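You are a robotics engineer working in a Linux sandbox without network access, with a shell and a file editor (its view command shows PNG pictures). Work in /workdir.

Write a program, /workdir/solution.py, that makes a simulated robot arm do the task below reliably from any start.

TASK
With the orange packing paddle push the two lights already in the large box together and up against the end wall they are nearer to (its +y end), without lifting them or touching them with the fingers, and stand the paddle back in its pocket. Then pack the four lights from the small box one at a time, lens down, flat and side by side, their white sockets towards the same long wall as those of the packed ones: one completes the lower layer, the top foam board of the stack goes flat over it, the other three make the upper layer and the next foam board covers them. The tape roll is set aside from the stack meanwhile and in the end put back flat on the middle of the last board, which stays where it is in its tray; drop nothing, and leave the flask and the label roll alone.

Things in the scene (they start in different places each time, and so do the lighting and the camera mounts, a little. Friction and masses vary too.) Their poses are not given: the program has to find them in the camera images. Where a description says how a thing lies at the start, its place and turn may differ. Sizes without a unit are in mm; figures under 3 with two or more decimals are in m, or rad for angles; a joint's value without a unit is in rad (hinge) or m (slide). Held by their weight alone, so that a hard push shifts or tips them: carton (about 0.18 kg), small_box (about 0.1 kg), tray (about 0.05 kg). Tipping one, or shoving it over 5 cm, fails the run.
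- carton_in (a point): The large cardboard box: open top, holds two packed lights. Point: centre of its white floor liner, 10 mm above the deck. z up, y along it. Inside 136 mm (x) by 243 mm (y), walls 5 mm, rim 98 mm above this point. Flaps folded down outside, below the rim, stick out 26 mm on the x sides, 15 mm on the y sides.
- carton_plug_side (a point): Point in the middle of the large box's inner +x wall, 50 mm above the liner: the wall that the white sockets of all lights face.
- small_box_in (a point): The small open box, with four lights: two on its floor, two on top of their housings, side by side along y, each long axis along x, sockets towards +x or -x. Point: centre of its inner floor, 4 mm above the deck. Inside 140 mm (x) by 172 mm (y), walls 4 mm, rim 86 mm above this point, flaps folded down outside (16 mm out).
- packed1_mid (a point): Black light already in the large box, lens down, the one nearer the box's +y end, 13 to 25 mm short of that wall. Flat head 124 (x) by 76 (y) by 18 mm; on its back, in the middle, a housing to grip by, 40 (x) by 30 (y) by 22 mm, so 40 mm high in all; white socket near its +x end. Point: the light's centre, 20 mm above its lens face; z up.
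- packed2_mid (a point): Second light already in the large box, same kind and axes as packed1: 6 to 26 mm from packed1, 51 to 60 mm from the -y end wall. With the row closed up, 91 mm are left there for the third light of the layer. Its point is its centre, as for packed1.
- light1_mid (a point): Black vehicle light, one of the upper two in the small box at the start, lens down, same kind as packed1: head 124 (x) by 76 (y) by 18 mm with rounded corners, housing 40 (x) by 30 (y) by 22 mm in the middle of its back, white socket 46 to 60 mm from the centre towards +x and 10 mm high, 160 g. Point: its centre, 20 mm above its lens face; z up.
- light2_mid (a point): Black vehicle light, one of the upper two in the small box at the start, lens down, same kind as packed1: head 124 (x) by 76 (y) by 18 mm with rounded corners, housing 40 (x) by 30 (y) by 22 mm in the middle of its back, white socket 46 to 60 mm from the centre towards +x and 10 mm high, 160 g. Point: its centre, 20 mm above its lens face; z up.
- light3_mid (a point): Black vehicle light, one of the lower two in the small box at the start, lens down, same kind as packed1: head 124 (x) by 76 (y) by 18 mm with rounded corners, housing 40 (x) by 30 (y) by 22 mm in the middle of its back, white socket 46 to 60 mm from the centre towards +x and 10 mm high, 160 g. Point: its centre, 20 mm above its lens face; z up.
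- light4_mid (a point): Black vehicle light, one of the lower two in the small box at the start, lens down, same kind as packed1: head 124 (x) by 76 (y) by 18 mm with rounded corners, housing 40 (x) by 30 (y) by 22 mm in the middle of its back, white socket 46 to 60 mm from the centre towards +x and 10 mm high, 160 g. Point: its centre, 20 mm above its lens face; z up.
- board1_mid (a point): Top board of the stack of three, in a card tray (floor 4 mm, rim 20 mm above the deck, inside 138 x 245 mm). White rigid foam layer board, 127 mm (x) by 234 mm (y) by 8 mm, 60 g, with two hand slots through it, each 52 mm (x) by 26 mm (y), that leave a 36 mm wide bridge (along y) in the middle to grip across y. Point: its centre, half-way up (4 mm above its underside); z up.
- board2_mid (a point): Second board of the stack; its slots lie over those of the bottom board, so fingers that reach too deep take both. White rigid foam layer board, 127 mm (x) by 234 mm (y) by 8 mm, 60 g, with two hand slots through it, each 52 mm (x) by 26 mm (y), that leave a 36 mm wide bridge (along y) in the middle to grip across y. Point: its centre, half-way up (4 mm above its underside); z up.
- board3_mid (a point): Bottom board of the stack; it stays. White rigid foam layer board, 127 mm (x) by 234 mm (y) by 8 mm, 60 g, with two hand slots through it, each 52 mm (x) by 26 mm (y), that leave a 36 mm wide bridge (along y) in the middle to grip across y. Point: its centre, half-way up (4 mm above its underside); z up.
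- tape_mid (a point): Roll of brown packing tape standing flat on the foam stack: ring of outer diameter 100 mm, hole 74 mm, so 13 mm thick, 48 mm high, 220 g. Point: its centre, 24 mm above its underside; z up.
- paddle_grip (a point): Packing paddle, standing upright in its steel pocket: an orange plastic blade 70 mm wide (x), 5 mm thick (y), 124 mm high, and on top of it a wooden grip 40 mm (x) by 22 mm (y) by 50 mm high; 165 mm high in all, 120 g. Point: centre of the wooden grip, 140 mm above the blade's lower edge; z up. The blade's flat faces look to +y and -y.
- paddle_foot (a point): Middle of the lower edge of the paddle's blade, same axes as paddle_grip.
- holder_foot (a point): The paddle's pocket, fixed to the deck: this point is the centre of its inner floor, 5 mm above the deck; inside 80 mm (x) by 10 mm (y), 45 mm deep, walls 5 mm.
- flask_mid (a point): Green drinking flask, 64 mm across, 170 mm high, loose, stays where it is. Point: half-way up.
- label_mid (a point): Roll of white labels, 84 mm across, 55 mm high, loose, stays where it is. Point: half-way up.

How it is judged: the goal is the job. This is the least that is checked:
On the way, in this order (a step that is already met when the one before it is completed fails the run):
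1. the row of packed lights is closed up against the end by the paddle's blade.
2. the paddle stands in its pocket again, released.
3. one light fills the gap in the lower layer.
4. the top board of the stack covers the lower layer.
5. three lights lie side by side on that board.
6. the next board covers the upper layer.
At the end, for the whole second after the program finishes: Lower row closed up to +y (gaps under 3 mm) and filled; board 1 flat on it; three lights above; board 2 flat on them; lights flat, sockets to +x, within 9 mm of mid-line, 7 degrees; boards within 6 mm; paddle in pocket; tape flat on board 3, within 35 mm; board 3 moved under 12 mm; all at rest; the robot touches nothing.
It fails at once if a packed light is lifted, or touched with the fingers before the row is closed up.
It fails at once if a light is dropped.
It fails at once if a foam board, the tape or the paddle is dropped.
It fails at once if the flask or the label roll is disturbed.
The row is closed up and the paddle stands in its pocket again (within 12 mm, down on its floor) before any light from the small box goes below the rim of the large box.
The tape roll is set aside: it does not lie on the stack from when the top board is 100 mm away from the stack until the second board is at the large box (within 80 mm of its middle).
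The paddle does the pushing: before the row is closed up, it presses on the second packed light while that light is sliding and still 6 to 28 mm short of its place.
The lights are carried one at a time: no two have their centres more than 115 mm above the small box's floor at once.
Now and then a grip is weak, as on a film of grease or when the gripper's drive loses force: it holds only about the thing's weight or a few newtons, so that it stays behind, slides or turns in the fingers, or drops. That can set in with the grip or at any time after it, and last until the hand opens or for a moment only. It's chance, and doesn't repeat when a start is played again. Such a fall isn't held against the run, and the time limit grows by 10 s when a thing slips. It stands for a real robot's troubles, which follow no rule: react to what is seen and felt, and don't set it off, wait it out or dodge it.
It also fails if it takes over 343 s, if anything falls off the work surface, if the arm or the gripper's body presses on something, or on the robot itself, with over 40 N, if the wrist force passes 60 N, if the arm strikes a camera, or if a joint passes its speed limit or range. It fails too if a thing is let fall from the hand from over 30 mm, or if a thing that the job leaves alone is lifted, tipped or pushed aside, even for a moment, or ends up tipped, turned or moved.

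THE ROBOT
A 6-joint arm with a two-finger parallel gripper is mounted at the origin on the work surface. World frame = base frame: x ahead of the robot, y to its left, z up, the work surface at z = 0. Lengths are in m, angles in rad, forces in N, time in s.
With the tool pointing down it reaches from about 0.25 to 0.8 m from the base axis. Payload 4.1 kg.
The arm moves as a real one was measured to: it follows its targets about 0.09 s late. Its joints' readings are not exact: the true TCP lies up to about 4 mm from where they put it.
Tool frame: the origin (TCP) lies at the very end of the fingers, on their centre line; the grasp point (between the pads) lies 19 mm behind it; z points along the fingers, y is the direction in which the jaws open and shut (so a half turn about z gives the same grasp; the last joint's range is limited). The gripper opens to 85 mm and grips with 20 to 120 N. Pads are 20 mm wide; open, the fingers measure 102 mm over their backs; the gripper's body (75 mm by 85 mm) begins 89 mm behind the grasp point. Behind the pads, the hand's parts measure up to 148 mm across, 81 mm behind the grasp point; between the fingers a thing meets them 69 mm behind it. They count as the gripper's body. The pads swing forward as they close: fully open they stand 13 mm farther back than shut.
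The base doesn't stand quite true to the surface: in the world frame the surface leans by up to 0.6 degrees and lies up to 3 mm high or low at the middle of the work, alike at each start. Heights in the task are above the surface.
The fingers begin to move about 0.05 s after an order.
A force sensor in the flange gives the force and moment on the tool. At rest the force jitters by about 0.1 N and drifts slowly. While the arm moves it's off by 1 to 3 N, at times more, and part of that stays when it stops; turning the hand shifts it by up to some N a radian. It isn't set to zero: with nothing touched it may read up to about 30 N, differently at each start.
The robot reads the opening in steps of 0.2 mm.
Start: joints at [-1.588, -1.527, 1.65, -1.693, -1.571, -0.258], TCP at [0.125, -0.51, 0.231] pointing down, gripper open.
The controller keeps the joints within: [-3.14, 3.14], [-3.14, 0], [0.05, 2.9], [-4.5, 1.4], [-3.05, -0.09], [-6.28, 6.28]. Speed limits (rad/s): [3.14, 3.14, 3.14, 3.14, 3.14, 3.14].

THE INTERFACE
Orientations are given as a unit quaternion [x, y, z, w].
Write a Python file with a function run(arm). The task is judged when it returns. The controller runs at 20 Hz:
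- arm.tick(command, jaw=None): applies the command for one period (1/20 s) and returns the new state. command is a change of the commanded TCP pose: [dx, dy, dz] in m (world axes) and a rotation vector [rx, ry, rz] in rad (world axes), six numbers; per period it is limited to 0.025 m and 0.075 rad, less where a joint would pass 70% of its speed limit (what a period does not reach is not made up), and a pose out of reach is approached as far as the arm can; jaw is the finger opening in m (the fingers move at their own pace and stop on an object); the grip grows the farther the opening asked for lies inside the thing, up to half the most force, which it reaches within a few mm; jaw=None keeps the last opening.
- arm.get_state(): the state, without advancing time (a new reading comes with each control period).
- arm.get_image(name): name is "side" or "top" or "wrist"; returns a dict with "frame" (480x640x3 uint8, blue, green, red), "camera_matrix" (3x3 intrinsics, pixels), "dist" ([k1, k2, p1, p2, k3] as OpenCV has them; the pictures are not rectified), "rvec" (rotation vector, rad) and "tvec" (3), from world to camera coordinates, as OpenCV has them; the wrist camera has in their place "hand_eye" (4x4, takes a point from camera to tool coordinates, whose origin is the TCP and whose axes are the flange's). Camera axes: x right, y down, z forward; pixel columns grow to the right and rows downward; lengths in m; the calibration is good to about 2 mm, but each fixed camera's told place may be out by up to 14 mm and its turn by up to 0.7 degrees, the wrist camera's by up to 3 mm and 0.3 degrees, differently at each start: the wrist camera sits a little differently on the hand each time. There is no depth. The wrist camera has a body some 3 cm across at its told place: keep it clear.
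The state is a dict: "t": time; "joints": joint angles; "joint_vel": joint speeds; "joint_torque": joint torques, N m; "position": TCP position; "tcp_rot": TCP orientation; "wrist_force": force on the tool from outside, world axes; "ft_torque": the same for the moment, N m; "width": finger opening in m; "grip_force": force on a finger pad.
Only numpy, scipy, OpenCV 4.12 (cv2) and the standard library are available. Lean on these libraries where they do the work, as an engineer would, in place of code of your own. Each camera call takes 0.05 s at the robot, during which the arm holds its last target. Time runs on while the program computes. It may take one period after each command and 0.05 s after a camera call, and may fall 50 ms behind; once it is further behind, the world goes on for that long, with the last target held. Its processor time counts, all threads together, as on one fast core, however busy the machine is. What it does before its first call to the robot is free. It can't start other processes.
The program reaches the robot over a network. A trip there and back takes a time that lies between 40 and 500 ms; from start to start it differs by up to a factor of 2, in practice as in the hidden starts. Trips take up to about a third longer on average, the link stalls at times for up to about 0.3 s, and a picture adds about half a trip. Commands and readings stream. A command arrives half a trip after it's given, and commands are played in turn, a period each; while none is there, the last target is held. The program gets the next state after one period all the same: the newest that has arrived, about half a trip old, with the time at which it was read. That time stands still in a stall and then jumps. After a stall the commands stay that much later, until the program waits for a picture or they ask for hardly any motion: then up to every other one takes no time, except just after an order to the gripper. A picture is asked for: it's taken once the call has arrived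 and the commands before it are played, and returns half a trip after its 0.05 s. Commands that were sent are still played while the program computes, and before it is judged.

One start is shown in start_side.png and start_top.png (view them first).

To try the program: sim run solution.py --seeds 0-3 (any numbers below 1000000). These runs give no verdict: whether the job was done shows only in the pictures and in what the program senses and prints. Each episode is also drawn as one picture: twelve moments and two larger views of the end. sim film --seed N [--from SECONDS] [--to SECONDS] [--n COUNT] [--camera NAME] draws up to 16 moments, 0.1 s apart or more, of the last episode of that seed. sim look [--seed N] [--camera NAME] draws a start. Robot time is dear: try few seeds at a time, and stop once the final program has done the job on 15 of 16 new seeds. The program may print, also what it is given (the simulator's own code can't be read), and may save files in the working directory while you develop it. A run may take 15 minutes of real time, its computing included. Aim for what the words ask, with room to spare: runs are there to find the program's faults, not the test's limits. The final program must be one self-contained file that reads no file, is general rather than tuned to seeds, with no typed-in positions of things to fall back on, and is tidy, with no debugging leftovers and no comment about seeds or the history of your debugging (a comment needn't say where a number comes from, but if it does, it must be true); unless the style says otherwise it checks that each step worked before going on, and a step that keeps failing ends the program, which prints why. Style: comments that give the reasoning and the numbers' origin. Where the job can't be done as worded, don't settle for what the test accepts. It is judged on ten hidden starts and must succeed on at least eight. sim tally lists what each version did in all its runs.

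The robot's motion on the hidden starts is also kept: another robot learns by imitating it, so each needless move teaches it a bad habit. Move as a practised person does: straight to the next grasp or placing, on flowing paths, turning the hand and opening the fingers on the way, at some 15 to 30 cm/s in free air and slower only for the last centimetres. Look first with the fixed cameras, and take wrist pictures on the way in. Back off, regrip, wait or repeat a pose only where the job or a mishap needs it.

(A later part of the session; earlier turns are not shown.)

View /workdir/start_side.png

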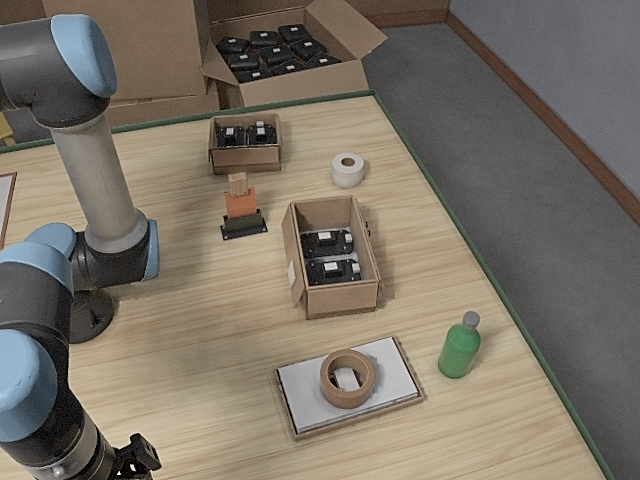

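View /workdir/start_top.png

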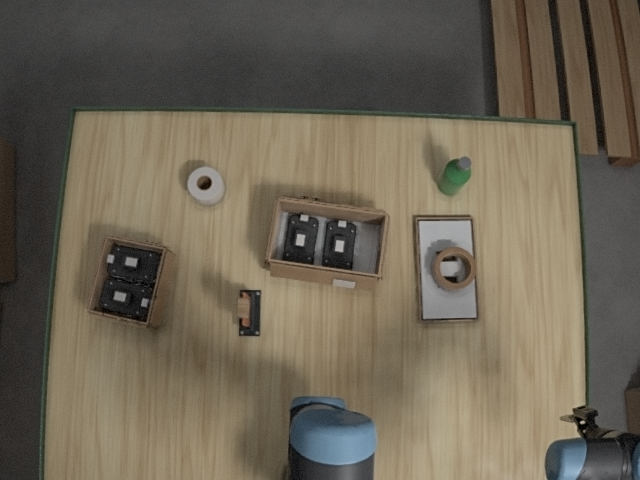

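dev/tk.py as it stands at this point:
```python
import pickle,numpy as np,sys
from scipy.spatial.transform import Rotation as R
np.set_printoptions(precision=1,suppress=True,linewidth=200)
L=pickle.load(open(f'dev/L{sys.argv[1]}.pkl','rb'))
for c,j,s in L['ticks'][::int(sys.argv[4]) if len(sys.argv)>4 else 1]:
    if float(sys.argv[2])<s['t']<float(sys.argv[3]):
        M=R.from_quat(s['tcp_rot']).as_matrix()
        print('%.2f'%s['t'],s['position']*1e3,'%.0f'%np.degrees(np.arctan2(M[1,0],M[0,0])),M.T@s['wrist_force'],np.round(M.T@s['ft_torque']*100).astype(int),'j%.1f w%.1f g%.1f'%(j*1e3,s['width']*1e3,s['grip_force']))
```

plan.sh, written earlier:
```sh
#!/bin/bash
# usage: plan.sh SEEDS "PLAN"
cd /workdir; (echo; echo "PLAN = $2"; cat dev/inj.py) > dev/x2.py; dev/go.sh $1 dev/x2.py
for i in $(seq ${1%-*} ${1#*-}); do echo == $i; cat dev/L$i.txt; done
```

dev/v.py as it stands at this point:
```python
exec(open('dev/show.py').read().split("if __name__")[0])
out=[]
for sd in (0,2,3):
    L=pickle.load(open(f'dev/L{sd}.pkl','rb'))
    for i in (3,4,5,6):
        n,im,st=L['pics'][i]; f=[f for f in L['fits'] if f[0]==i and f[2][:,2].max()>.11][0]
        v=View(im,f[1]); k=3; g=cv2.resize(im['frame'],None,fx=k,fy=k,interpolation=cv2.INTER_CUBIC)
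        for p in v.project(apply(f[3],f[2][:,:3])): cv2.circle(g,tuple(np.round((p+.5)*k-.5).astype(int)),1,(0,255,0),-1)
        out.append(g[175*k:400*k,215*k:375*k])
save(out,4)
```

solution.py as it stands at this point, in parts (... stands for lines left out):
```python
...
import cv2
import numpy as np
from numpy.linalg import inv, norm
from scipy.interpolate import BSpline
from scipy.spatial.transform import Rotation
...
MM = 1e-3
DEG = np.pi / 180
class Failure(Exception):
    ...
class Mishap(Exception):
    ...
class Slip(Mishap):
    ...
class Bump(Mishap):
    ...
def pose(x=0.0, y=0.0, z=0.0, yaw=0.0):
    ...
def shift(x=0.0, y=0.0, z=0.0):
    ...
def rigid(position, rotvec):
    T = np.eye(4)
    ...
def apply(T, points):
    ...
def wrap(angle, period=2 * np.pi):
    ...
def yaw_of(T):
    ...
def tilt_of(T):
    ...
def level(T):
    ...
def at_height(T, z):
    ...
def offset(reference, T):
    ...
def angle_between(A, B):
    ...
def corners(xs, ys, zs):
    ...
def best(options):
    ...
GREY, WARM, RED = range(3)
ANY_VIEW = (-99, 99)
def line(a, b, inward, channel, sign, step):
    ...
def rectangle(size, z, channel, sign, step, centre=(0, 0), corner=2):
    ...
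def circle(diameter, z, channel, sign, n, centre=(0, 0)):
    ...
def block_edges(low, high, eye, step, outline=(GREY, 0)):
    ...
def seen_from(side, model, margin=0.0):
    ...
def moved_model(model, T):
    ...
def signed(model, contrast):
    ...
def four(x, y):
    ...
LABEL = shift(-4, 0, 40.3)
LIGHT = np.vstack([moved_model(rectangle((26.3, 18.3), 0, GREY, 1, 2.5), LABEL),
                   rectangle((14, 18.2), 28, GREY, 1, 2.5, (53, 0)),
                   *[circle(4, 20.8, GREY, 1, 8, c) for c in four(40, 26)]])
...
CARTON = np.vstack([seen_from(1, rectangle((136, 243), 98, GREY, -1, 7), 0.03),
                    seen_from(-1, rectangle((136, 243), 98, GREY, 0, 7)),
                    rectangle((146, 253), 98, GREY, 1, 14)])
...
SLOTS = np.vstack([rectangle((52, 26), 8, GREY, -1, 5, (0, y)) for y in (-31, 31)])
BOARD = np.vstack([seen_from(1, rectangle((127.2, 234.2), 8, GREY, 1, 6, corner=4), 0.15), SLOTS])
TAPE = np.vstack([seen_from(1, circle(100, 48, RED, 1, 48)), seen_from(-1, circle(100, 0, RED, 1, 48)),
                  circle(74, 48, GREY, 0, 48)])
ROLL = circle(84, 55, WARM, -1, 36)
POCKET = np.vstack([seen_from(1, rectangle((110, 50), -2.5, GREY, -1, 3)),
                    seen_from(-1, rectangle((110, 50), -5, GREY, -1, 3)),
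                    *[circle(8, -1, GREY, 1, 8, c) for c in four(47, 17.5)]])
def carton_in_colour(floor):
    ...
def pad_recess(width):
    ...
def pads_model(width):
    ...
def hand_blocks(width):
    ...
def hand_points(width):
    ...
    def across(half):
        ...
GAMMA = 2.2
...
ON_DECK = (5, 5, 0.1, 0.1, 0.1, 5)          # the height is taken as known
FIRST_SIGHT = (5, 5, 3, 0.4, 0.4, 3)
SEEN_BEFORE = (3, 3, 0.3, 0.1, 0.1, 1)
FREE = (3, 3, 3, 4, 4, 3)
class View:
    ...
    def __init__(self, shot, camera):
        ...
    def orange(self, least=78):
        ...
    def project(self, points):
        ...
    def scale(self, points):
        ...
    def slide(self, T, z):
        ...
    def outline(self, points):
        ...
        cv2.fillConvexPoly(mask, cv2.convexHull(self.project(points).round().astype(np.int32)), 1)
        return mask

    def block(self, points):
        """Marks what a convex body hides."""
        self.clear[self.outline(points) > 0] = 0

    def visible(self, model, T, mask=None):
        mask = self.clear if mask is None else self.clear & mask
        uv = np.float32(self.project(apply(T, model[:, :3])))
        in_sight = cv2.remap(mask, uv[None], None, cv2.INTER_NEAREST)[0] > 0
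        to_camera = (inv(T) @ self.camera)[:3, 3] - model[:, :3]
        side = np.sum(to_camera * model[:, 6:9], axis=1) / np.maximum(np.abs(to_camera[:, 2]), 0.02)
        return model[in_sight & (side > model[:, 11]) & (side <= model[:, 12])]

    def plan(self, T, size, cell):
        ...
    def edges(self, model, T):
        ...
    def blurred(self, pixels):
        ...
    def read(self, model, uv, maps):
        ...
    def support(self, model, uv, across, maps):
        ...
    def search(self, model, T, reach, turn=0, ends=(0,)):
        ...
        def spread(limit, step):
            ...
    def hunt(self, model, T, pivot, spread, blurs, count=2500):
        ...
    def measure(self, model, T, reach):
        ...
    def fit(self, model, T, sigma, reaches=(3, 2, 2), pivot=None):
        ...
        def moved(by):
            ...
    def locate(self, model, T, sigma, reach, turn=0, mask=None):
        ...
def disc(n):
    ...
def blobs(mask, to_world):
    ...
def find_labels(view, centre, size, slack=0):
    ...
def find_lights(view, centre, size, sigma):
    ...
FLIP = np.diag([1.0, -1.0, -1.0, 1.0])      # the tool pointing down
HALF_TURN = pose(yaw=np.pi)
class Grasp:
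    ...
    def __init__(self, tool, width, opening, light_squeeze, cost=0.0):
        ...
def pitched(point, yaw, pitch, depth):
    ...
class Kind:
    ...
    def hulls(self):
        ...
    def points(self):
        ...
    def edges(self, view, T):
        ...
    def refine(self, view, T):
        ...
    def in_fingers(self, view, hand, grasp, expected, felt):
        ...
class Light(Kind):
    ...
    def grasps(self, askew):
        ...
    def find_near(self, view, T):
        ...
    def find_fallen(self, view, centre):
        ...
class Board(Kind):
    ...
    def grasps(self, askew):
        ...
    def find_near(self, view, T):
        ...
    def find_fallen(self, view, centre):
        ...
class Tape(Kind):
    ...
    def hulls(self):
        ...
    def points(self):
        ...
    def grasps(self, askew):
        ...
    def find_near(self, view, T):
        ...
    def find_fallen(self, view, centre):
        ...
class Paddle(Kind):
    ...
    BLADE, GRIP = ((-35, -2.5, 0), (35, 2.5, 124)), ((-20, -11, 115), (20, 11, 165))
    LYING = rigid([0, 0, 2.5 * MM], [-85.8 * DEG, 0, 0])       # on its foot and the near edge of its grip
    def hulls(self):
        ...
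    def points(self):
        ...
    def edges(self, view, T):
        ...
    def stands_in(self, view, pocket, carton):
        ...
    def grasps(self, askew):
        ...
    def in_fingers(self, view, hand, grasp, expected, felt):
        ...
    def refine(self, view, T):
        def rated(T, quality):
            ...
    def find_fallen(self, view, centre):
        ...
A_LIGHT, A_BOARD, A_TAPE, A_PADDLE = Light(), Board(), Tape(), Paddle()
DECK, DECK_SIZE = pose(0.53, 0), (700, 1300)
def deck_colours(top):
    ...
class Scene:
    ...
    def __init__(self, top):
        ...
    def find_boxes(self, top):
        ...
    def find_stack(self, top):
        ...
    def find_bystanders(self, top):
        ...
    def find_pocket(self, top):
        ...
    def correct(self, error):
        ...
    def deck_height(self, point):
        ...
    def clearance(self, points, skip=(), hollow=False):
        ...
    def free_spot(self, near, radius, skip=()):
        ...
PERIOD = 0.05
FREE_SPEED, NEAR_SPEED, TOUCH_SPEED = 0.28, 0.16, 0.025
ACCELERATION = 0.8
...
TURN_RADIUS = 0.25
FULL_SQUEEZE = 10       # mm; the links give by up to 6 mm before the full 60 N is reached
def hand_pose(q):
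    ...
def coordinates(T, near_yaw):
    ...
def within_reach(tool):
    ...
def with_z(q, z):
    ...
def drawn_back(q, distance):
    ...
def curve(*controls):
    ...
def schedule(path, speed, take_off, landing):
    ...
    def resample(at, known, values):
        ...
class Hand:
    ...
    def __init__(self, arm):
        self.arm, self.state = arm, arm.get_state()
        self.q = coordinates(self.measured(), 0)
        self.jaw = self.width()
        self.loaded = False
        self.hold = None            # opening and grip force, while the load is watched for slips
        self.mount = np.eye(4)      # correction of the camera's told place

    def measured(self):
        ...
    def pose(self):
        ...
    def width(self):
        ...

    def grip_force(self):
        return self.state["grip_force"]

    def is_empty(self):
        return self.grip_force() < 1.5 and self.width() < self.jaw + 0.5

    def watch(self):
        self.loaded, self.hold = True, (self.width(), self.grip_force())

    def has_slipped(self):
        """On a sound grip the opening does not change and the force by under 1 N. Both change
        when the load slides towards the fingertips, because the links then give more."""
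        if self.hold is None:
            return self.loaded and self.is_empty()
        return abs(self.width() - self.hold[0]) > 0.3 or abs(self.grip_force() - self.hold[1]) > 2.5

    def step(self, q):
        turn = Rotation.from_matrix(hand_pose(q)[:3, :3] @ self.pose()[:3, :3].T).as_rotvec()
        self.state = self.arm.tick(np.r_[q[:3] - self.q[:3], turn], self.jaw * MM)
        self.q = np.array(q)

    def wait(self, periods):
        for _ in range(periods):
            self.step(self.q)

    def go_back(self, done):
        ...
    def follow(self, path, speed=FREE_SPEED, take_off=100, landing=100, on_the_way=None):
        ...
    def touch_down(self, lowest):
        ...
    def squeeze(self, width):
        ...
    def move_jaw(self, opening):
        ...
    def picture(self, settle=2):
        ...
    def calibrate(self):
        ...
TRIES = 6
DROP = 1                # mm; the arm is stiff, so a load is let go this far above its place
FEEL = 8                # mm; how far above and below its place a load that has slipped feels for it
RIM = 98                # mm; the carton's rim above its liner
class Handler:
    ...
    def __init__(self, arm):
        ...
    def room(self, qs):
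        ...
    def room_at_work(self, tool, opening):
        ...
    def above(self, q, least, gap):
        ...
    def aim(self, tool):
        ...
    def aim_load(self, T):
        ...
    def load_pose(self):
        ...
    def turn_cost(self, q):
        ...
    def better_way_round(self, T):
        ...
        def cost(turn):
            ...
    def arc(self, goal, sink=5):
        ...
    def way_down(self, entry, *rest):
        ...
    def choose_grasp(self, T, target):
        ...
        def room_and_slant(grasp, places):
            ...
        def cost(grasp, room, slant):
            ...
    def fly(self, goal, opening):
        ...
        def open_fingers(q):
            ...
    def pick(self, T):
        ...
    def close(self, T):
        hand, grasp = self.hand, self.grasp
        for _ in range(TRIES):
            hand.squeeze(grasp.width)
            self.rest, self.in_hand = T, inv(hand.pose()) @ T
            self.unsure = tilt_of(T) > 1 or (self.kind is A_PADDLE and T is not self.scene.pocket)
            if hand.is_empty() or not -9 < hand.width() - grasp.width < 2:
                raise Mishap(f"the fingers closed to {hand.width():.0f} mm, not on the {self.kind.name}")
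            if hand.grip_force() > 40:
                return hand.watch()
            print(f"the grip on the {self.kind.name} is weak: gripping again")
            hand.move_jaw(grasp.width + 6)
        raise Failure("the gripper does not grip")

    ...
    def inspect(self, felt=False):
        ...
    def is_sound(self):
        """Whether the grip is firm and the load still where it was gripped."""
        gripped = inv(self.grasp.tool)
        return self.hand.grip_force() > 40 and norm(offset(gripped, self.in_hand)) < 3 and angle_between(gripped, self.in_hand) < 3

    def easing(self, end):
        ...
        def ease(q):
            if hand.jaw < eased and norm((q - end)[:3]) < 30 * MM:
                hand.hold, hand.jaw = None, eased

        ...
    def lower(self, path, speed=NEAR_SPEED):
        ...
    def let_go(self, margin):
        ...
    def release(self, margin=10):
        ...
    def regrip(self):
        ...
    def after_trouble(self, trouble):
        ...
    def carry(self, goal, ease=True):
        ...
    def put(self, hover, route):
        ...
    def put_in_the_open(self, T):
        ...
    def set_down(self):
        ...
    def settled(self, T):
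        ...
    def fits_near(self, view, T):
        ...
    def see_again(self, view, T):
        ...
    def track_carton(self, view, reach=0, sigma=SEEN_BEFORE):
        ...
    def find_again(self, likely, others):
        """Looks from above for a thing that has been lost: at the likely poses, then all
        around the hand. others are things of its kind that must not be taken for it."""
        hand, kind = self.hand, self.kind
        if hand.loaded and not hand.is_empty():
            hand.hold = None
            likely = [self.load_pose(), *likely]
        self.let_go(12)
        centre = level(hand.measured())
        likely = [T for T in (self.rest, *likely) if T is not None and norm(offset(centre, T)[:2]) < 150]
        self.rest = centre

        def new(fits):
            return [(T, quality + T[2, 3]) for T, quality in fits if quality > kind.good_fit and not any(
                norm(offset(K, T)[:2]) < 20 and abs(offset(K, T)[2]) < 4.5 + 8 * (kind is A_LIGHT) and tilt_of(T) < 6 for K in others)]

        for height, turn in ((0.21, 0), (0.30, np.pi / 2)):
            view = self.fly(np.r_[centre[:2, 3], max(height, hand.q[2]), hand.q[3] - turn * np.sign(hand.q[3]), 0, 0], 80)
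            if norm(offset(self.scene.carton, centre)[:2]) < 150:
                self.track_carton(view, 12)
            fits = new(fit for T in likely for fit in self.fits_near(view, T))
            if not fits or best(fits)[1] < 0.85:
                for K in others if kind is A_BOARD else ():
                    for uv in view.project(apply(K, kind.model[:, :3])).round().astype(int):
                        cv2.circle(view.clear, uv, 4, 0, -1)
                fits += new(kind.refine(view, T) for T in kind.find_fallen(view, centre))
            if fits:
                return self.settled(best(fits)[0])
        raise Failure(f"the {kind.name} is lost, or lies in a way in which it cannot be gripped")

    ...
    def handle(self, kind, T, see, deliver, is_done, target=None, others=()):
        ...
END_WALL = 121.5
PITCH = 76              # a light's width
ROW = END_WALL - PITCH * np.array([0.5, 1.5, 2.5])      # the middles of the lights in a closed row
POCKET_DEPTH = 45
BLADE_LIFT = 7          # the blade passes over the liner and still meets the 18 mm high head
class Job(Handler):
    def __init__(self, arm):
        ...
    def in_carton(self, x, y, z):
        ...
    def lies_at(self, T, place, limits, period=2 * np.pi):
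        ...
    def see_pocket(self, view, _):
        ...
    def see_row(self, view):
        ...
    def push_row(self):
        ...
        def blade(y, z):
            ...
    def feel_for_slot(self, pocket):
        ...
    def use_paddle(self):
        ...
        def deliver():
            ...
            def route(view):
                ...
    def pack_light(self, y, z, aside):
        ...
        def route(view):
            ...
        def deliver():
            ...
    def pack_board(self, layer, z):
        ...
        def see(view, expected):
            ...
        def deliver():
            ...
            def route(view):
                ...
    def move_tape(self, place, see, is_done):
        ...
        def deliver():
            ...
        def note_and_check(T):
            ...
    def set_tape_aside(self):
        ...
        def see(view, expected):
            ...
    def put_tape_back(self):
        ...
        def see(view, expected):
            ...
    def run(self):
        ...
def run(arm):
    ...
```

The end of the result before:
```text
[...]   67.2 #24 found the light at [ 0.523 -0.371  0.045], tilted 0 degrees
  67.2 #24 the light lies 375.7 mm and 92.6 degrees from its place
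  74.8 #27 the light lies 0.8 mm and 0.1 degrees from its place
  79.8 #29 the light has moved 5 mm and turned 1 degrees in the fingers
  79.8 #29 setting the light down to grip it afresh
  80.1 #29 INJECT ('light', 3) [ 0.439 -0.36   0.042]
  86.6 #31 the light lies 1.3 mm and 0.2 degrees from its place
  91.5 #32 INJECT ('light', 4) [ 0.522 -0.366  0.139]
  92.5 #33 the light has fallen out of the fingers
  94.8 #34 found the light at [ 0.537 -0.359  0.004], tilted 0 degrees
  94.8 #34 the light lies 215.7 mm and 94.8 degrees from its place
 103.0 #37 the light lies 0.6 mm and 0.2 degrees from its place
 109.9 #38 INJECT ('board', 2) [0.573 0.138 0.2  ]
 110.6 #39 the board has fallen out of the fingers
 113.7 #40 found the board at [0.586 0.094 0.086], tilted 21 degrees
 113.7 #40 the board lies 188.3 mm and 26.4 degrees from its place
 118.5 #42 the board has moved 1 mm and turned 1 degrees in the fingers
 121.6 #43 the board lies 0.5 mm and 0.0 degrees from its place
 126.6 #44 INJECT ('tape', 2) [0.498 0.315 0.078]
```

```bash
cd /workdir && cat > dev/pics.py <<'E'
import sys,pickle,cv2,numpy as np
out=[]
for sd,idx in eval(sys.argv[1]):
    L=pickle.load(open(f'dev/L{sd}.pkl','rb'))
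    for i in idx:
        if i<len(L['pics']):
            n,im,st=L['pics'][i]; f=im['frame'].copy(); cv2.putText(f,f'{sd} #{i} {st["t"]:.1f}',(5,22),0,.8,(255,255,0),2); out.append(f)
c=3 if len(out)<10 else 4
if c==4: out=[cv2.resize(f,(480,360)) for f in out]
while len(out)%c: out.append(out[0]*0)
cv2.imwrite('dev/m.png',np.vstack([np.hstack(out[r:r+c]) for r in range(0,len(out),c)]))
E
python3 dev/pics.py "[(25,[9,10,11,12,25,29,30,31,32]),(26,[30,31,32,33,34,35,37])]"; python3 dev/tk.py 27 126.3 128 | cut -c1-110; python3 dev/tk.py 25 4.6 6 | cut -c1-110
```

View /workdir/dev/m.png

```text
126.32 [496.2 187.6  60.7] -5 [-6.3  1.3 -2.4] [-26 -14   2] j4.0 w9.0 g58.0
126.37 [496.3 192.3  67. ] -5 [-7.1  1.5 -2.5] [-27 -14   1] j4.0 w9.0 g58.0
126.42 [496.5 198.4  71.8] -5 [-6.2  2.3 -4.1] [-27 -15   2] j4.0 w9.0 g58.0
126.46 [496.6 204.6  74.6] -5 [-6.5  3.4 -4.2] [-27 -15   1] j4.0 w9.0 g58.0
126.52 [496.7 215.2  76.9] -5 [-6.6  3.2 -4. ] [-29 -15   0] j4.0 w9.0 g58.0
126.57 [496.8 226.1  77.7] -5 [-7.8  0.4 -3.5] [-28 -14   1] j4.0 w9.0 g58.0
126.62 [496.9 238.4  78. ] -5 [-6.3  2.2 -2.7] [-23 -13   1] j17.0 w9.0 g58.0
126.67 [497.  251.6  78. ] -5 [-4.8  1.  -2.7] [-16 -12   2] j17.0 w9.0 g58.0
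126.71 [497.1 263.1  78. ] -5 [-4.6  1.6 -2. ] [-14 -14   2] j17.0 w9.0 g58.0
126.77 [497.3 279.1  78. ] -5 [-5.4  0.3 -2.1] [ -6 -13   2] j17.0 w9.0 g58.0
126.82 [497.4 292.2  78. ] -5 [-6.9  0.4 -2.8] [ -2 -13   1] j17.0 w9.0 g58.0
126.87 [497.5 304.4  77.9] -5 [-7.7 -0.2 -2.6] [  1 -15   2] j17.0 w9.0 g58.0
126.91 [497.6 313.6  77.7] -5 [-7.5 -0.3 -3. ] [ -2 -19   0] j10.9 w11.5 g20.9
126.97 [497.8 325.1  77.2] -5 [-6.3  0.5 -6. ] [  5 -14   1] j10.9 w16.9 g0.0
127.01 [497.9 332.3  76.2] -5 [-6.3  0.7 -5.8] [  6 -18   1] j10.9 w17.1 g0.0
127.07 [498.  340.6  73.9] -5 [-5.3 -1.2 -6. ] [  8 -16   0] j10.9 w17.1 g0.0
127.12 [498.1 346.3  71. ] -5 [-5.7  0.  -5.1] [  9 -16   2] j10.9 w17.1 g0.0
127.17 [498.1 350.3  67.2] -5 [-5.9 -0.4 -5. ] [ 10 -15   1] j10.9 w17.1 g0.0
127.22 [498.1 352.8  63. ] -5 [-6.5 -0.8 -5.5] [  6 -17   2] j10.9 w13.4 g0.0
4.64 [ 413.8 -154.2  117.5] 2 [ 0.6 13.  -1.7] [32 -2 -2] j22.0 w32.8 g0.0
4.69 [ 413.8 -154.2  117.5] 2 [ 1.  12.9 -1.6] [32 -1 -2] j20.0 w26.8 g0.0
4.74 [ 413.8 -154.2  117.5] 2 [ 0.8 14.1 -1.9] [11 -3 -2] j18.0 w22.4 g0.0
4.79 [ 413.8 -154.2  117.6] 2 [ 1.  12.8 -0.9] [27  0 -2] j12.0 w21.9 g0.4
4.84 [ 413.8 -154.2  117.8] 2 [ 0.9 13.2  0.1] [30 -2  0] j12.0 w21.0 g44.2
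4.89 [ 413.7 -154.1  117.9] 2 [ 1.  13.2 -0.1] [32 -3 -3] j12.0 w20.6 g58.6
4.94 [ 413.7 -154.1  118. ] 2 [ 0.9 12.9 -0.1] [30 -1 -2] j12.0 w20.6 g58.6
4.99 [ 413.7 -154.1  118. ] 2 [ 1.  13.  -0.2] [31 -2 -3] j12.0 w20.6 g59.1
5.03 [ 413.7 -154.1  118. ] 2 [ 0.8 13.2 -0.2] [31 -2 -1] j12.0 w20.6 g59.1
5.09 [ 413.7 -154.1  118. ] 2 [ 0.8 13.2  0.3] [32 -3 -2] j12.0 w20.6 g59.0
5.14 [ 413.6 -154.1  118.6] 2 [ 0.5 13.6 -0. ] [32 -2 -2] j12.0 w20.8 g53.5
5.19 [ 413.6 -154.1  119.9] 2 [ 0.6 12.5  0.8] [31 -1 -1] j12.0 w21.0 g42.0
5.23 [ 413.6 -154.   121.5] 2 [ 0.7 12.5  0.8] [33 -2 -2] j12.0 w21.0 g40.7
5.29 [ 413.6 -154.   125. ] 2 [ 1.2 13.4  0.3] [32 -1 -3] j12.0 w21.0 g40.4
5.34 [ 413.7 -154.1  128.3] 2 [ 1.1 13.   1.4] [33 -1 -1] j12.0 w21.0 g40.3
5.39 [ 413.8 -154.2  130.8] 2 [ 1.5 12.7  0.5] [33 -1 -2] j12.0 w21.0 g40.3
5.63 [ 413.7 -154.1  133.1] 2 [ 0.6 12.9  1.2] [32 -2 -2] j12.0 w21.0 g40.3
5.68 [ 413.7 -154.1  133.1] 2 [ 1.1 12.9  1.1] [33 -2 -2] j12.0 w21.0 g40.3
5.73 [ 413.6 -154.1  133.3] 2 [ 1.1 13.   0.9] [32 -2 -2] j12.0 w21.0 g40.3
5.78 [ 413.6 -154.1  133.8] 2 [ 1. 13.  1.] [33 -2 -2] j12.0 w21.0 g40.3
5.83 [ 413.6 -154.1  135.3] 2 [ 0.3 13.   1.5] [33 -2 -2] j12.0 w21.0 g40.3
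5.88 [ 413.6 -154.   137. ] 2 [ 0.4 12.6  1. ] [33 -1 -1] j12.0 w21.0 g40.3
5.93 [ 413.6 -154.   140.9] 2 [ 0.3 12.2  2.3] [33 -2 -2] j12.0 w21.0 g40.3
5.98 [ 413.5 -154.   145.8] 2 [ 1.6 13.   1.4] [32 -2 -2] j12.0 w21.0 g40.3
```

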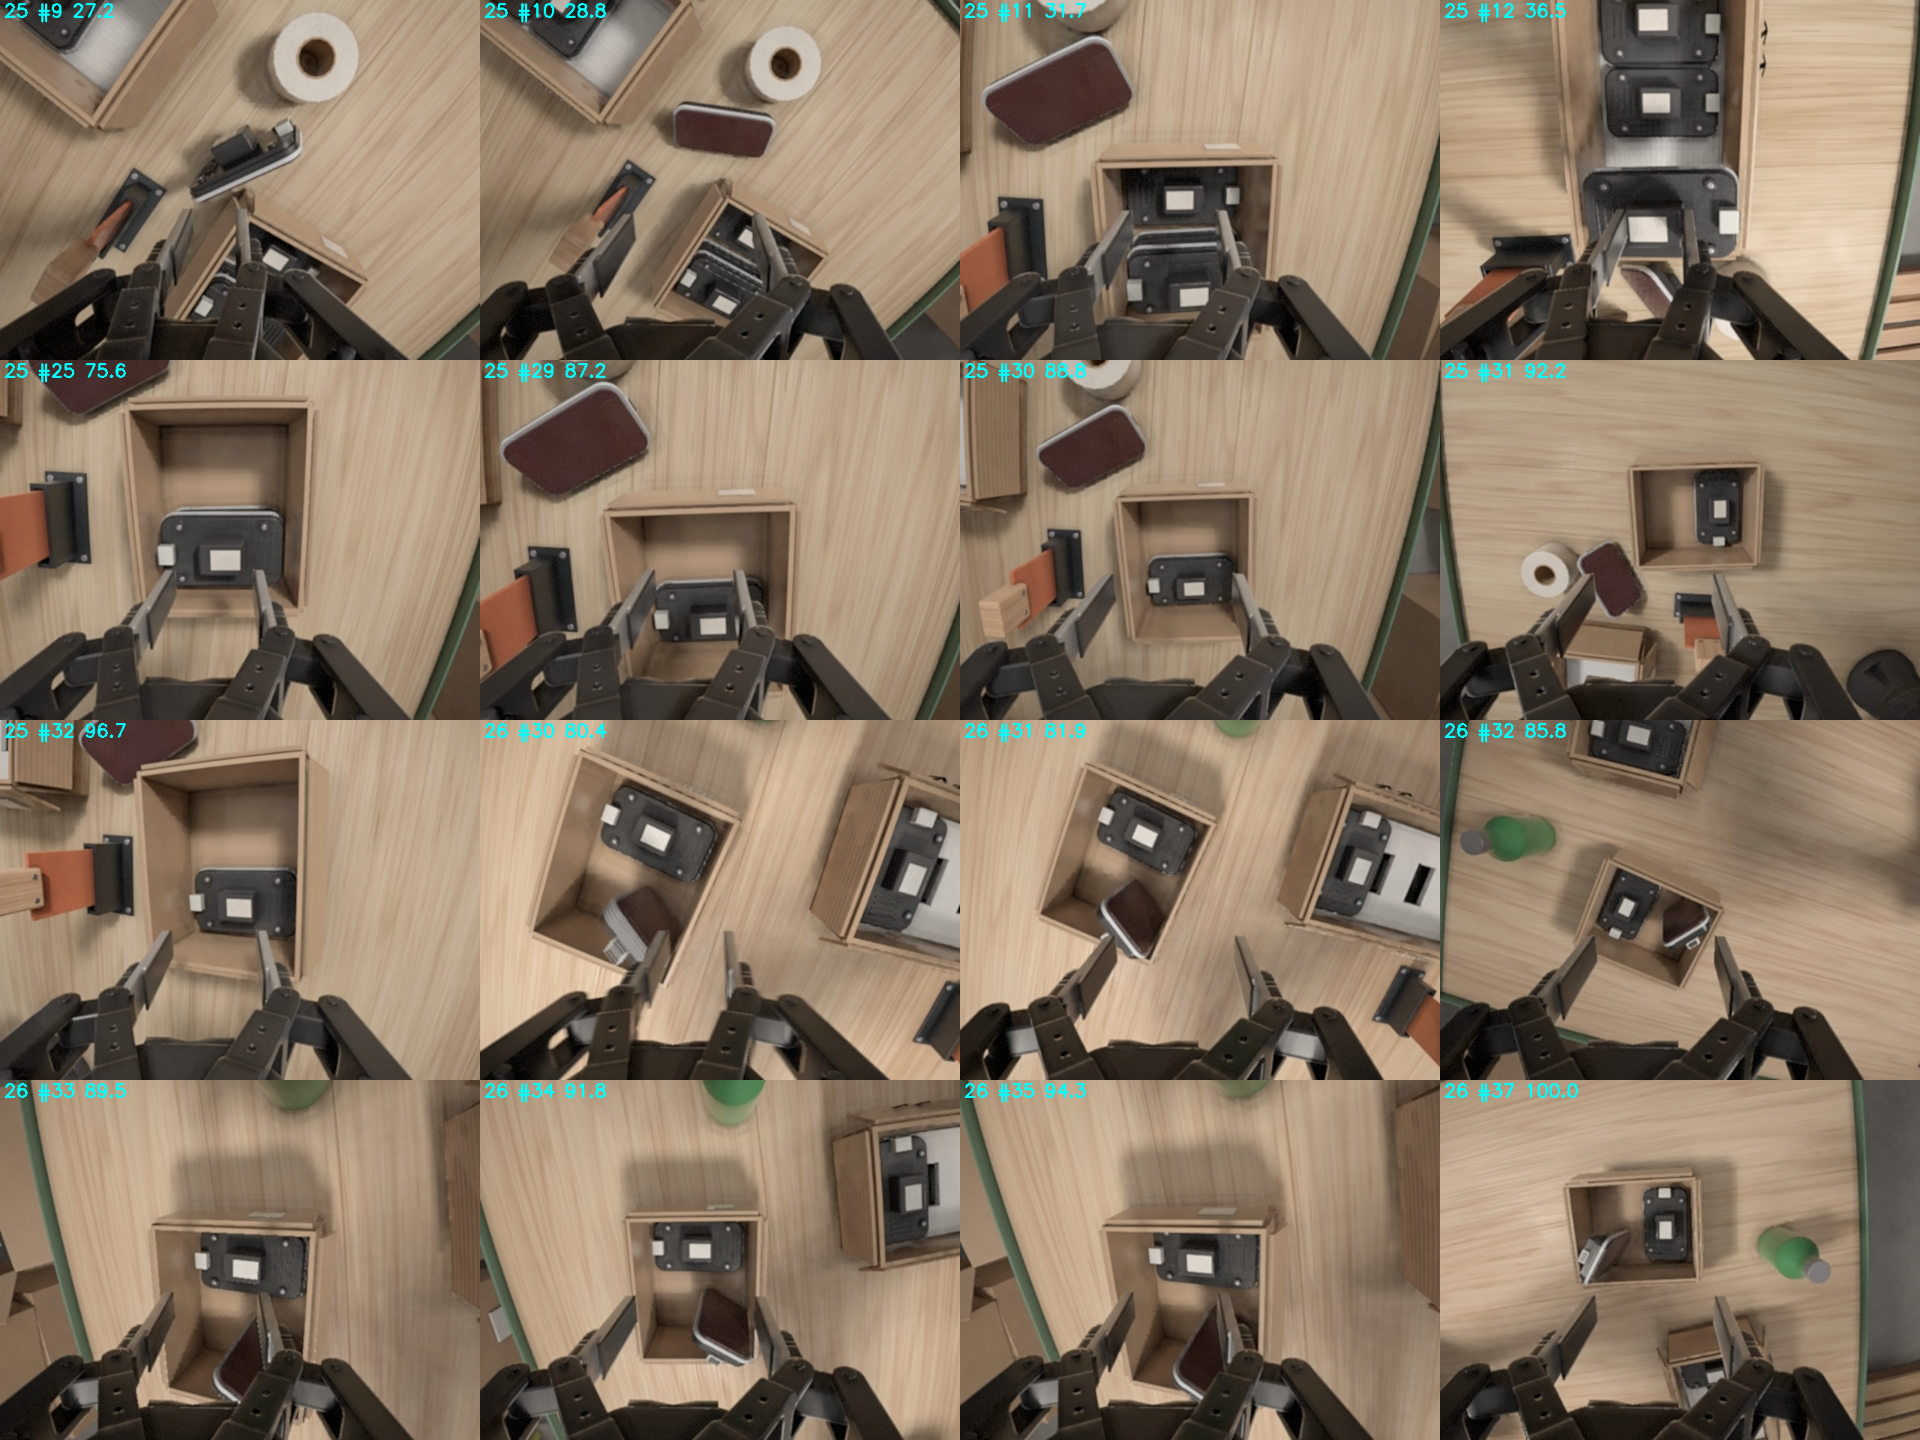

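```bash
cd /workdir && cat > dev/e11.py <<'E'
exec(open('dev/ed.py').read())
rep("        self.hold = None            # opening and grip force, while the load is watched for slips\n",
    "        self.hold = None            # the least and the most opening and grip force that mean no slip\n")
between('    def watch(self):','    def step(self','''    def watch(self):
        """On a sound grip the opening does not change and the force by under 1 N. Both change
        when the load slides towards the fingertips, because the links then give more."""
        now = np.array([self.width(), self.grip_force()])
        self.loaded, self.hold = True, (now - (0.3, 2.5), now + (0.3, 2.5))

    def ease(self, opening):
        self.jaw, self.hold = opening, self.hold and ((0, min(8, self.grip_force() / 3)), (np.inf, np.inf))

    def has_slipped(self):
        now = np.array([self.width(), self.grip_force()])
        changed = self.hold is not None and (np.any(now < self.hold[0]) or np.any(now > self.hold[1]))
        return self.loaded and (changed or self.is_empty())

''')
rep("                hand.hold, hand.jaw = None, eased\n","                hand.ease(eased)\n")
rep("if hand.grip_force() > 40:","if hand.grip_force() > FIRM:")
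rep("return self.hand.grip_force() > 40 and norm(offset(gripped, self.in_hand)) < 3 and angle_between(gripped, self.in_hand) < 3",
    "return (self.hand.grip_force() > FIRM and norm(offset(gripped, self.in_hand)) < 3\n                and angle_between(gripped, self.in_hand) < 3)")
rep("TRIES = 6\n","TRIES = 6\nFIRM = 52               # N; a sound grip reads 56 to 64\n")
between('''        def new(fits):''','''        raise Failure(f"the {kind.name} is lost''','''        def same(K, T):
            # Boards lie 8 mm above one another, lights 40.
            x, y, z = offset(K, T)
            return np.hypot(x, y) < 20 and abs(z) < (4.5 if kind is A_BOARD else 12) and tilt_of(T) < 6

        def new(fits):
            # Of two equally good fits the upper one is the thing that fell.
            return [(T, quality + T[2, 3]) for T, quality in fits
                    if quality > kind.good_fit and not any(same(K, T) for K in others)]

        for height, turn in ((0.21, 0), (0.30, np.pi / 2)):
            view = self.fly(np.r_[centre[:2, 3], max(height, hand.q[2]), hand.q[3] - turn * np.sign(hand.q[3]), 0, 0], 80)
            if norm(offset(self.scene.carton, centre)[:2]) < 150:
                self.track_carton(view, 12)
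            fits = new(fit for T in likely for fit in self.fits_near(view, T))
            if not fits or best(fits)[1] < 0.85:
                for K in others:
                    T = kind.find_near(view, K) if kind is A_LIGHT else K
                    if T is not None and same(K, T):
                        view.block_edges(kind.model, T)
                fits += new(kind.refine(view, T) for T in kind.find_fallen(view, centre))
            if fits:
                return self.settled(best(fits)[0])
''')
rep('''    def visible(self, model''','''    def block_edges(self, model, T):
        """Marks edges that are accounted for."""
        for uv in self.project(apply(T, model[:, :3])).round().astype(int):
            cv2.circle(self.clear, uv, 4, 0, -1)

    def visible(self, model''')
s=s.replace("view.block_edges(","view.strike_out(").replace("def block_edges(self, model","def strike_out(self, model")
save()
E
python3 dev/e11.py; dev/plan.sh 28-29 "{('light',1):(0.7,4,3),('tape',1):(1.1,4,3),('light',2):(2.9,4,3),('light',3):(0.75,4,3),('light',4):(1.7,4,3),('tape',2):(1.0,4,3),('board',2):(3.2,4,3)}"
```

```text
seed 28: ran (100.95 s, 5.78 s of it while the program computed)
  peaks (forces smoothed over 0.04 s; joint_speed as a share of its limit): {'wrist_N': 10.68, 'joint_speed': 0.51}
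seed 29: ran (90.51 s, 5.26 s of it while the program computed)
  peaks (forces smoothed over 0.04 s; joint_speed as a share of its limit): {'wrist_N': 5.15, 'joint_speed': 0.49}
seed 28 drawn, picture: /workdir/pics/film_62_28.png
seed 29 drawn, picture: /workdir/pics/film_62_29.png
2 run
== 28
   6.3 #3 the paddle has moved 1 mm and turned 0 degrees in the fingers
   6.3 #3 setting the paddle down to grip it afresh
  11.4 #4 gaps in the row: 21.2 and 13.9 mm
  13.7 #5 gaps in the row: -0.1 and 0.0 mm
  18.0 #7 the paddle stands in its pocket
  23.6 #8 INJECT ('light', 1) [ 0.486 -0.414  0.141]
  24.2 #9 the light has fallen out of the fingers
  26.5 #10 found the light at [ 0.478 -0.436  0.045], tilted 0 degrees
  26.5 #10 the light lies 345.7 mm and 109.0 degrees from its place
  30.2 #12 the light has moved 0 mm and turned 1 degrees in the fingers
  30.2 #12 setting the light down to grip it afresh
  37.7 #14 the light lies 1.1 mm and 0.8 degrees from its place
  43.1 #15 INJECT ('tape', 1) [0.44  0.479 0.075]
  43.6 #16 the tape has fallen out of the fingers
  46.8 #17 found the tape at [0.399 0.496 0.   ], tilted 0 degrees
  46.8 #17 the tape is set aside
  55.2 #20 the board lies 0.9 mm and 0.0 degrees from its place
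  59.9 #22 the light has moved 4 mm and turned 1 degrees in the fingers
  59.9 #22 setting the light down to grip it afresh
  62.2 #22 INJECT ('light', 2) [ 0.452 -0.25   0.154]
  62.8 #23 the light has fallen out of the fingers
  66.4 #24 found the light at [ 0.462 -0.219 -0.001], tilted 0 degrees
  66.4 #24 the light lies 287.7 mm and 26.2 degrees from its place
  73.2 #27 the light lies 0.5 mm and 0.1 degrees from its place
  78.4 #28 INJECT ('light', 3) [ 0.488 -0.425  0.137]
  78.9 #29 the light has fallen out of the fingers
  80.8 #30 found the light at [ 0.49  -0.427  0.003], tilted 0 degrees
  80.8 #30 the light lies 409.4 mm and 102.7 degrees from its place
  88.4 #33 the light lies 1.0 mm and 0.1 degrees from its place
  94.3 #34 INJECT ('light', 4) [ 0.478 -0.214  0.154]
  94.9 #35 the light has fallen out of the fingers
  99.5 #37 stopped: the light is lost, or lies in a way in which it cannot be gripped
== 29
   8.3 #3 gaps in the row: 19.2 and 15.7 mm
  10.8 #4 gaps in the row: 0.1 and -0.1 mm
  15.2 #6 the paddle stands in its pocket
  20.6 #7 INJECT ('light', 1) [ 0.377 -0.368  0.143]
  21.3 #8 the light has fallen out of the fingers
  23.9 #9 found the light at [ 0.368 -0.38   0.045], tilted 0 degrees
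  23.9 #9 the light lies 266.6 mm and 95.9 degrees from its place
  31.8 #12 the light lies 1.5 mm and 0.6 degrees from its place
  38.0 #13 INJECT ('tape', 1) [0.412 0.499 0.075]
  38.8 #14 the tape has fallen out of the fingers
  41.8 #15 found the tape at [ 0.372  0.516 -0.007], tilted 0 degrees
  41.8 #15 the tape is set aside
  50.7 #18 the board lies 1.1 mm and 0.1 degrees from its place
  57.3 #20 INJECT ('light', 2) [ 0.528 -0.019  0.134]
  57.9 #21 the light has fallen out of the fingers
  60.6 #22 found the light at [ 0.53  -0.017  0.058], tilted 0 degrees
  60.6 #22 the light lies 2.6 mm and 0.8 degrees from its place
  65.8 #23 INJECT ('light', 3) [ 0.372 -0.375  0.134]
  66.3 #24 the light has fallen out of the fingers
  68.8 #25 found the light at [ 0.364 -0.368  0.003], tilted 0 degrees
  68.8 #25 the light lies 322.6 mm and 91.5 degrees from its place
  76.6 #28 the light lies 1.2 mm and 0.4 degrees from its place
  82.4 #29 INJECT ('light', 4) [ 0.493 -0.258  0.155]
  83.1 #30 the light has fallen out of the fingers
  89.1 #32 stopped: the light is lost, or lies in a way in which it cannot be gripped
```

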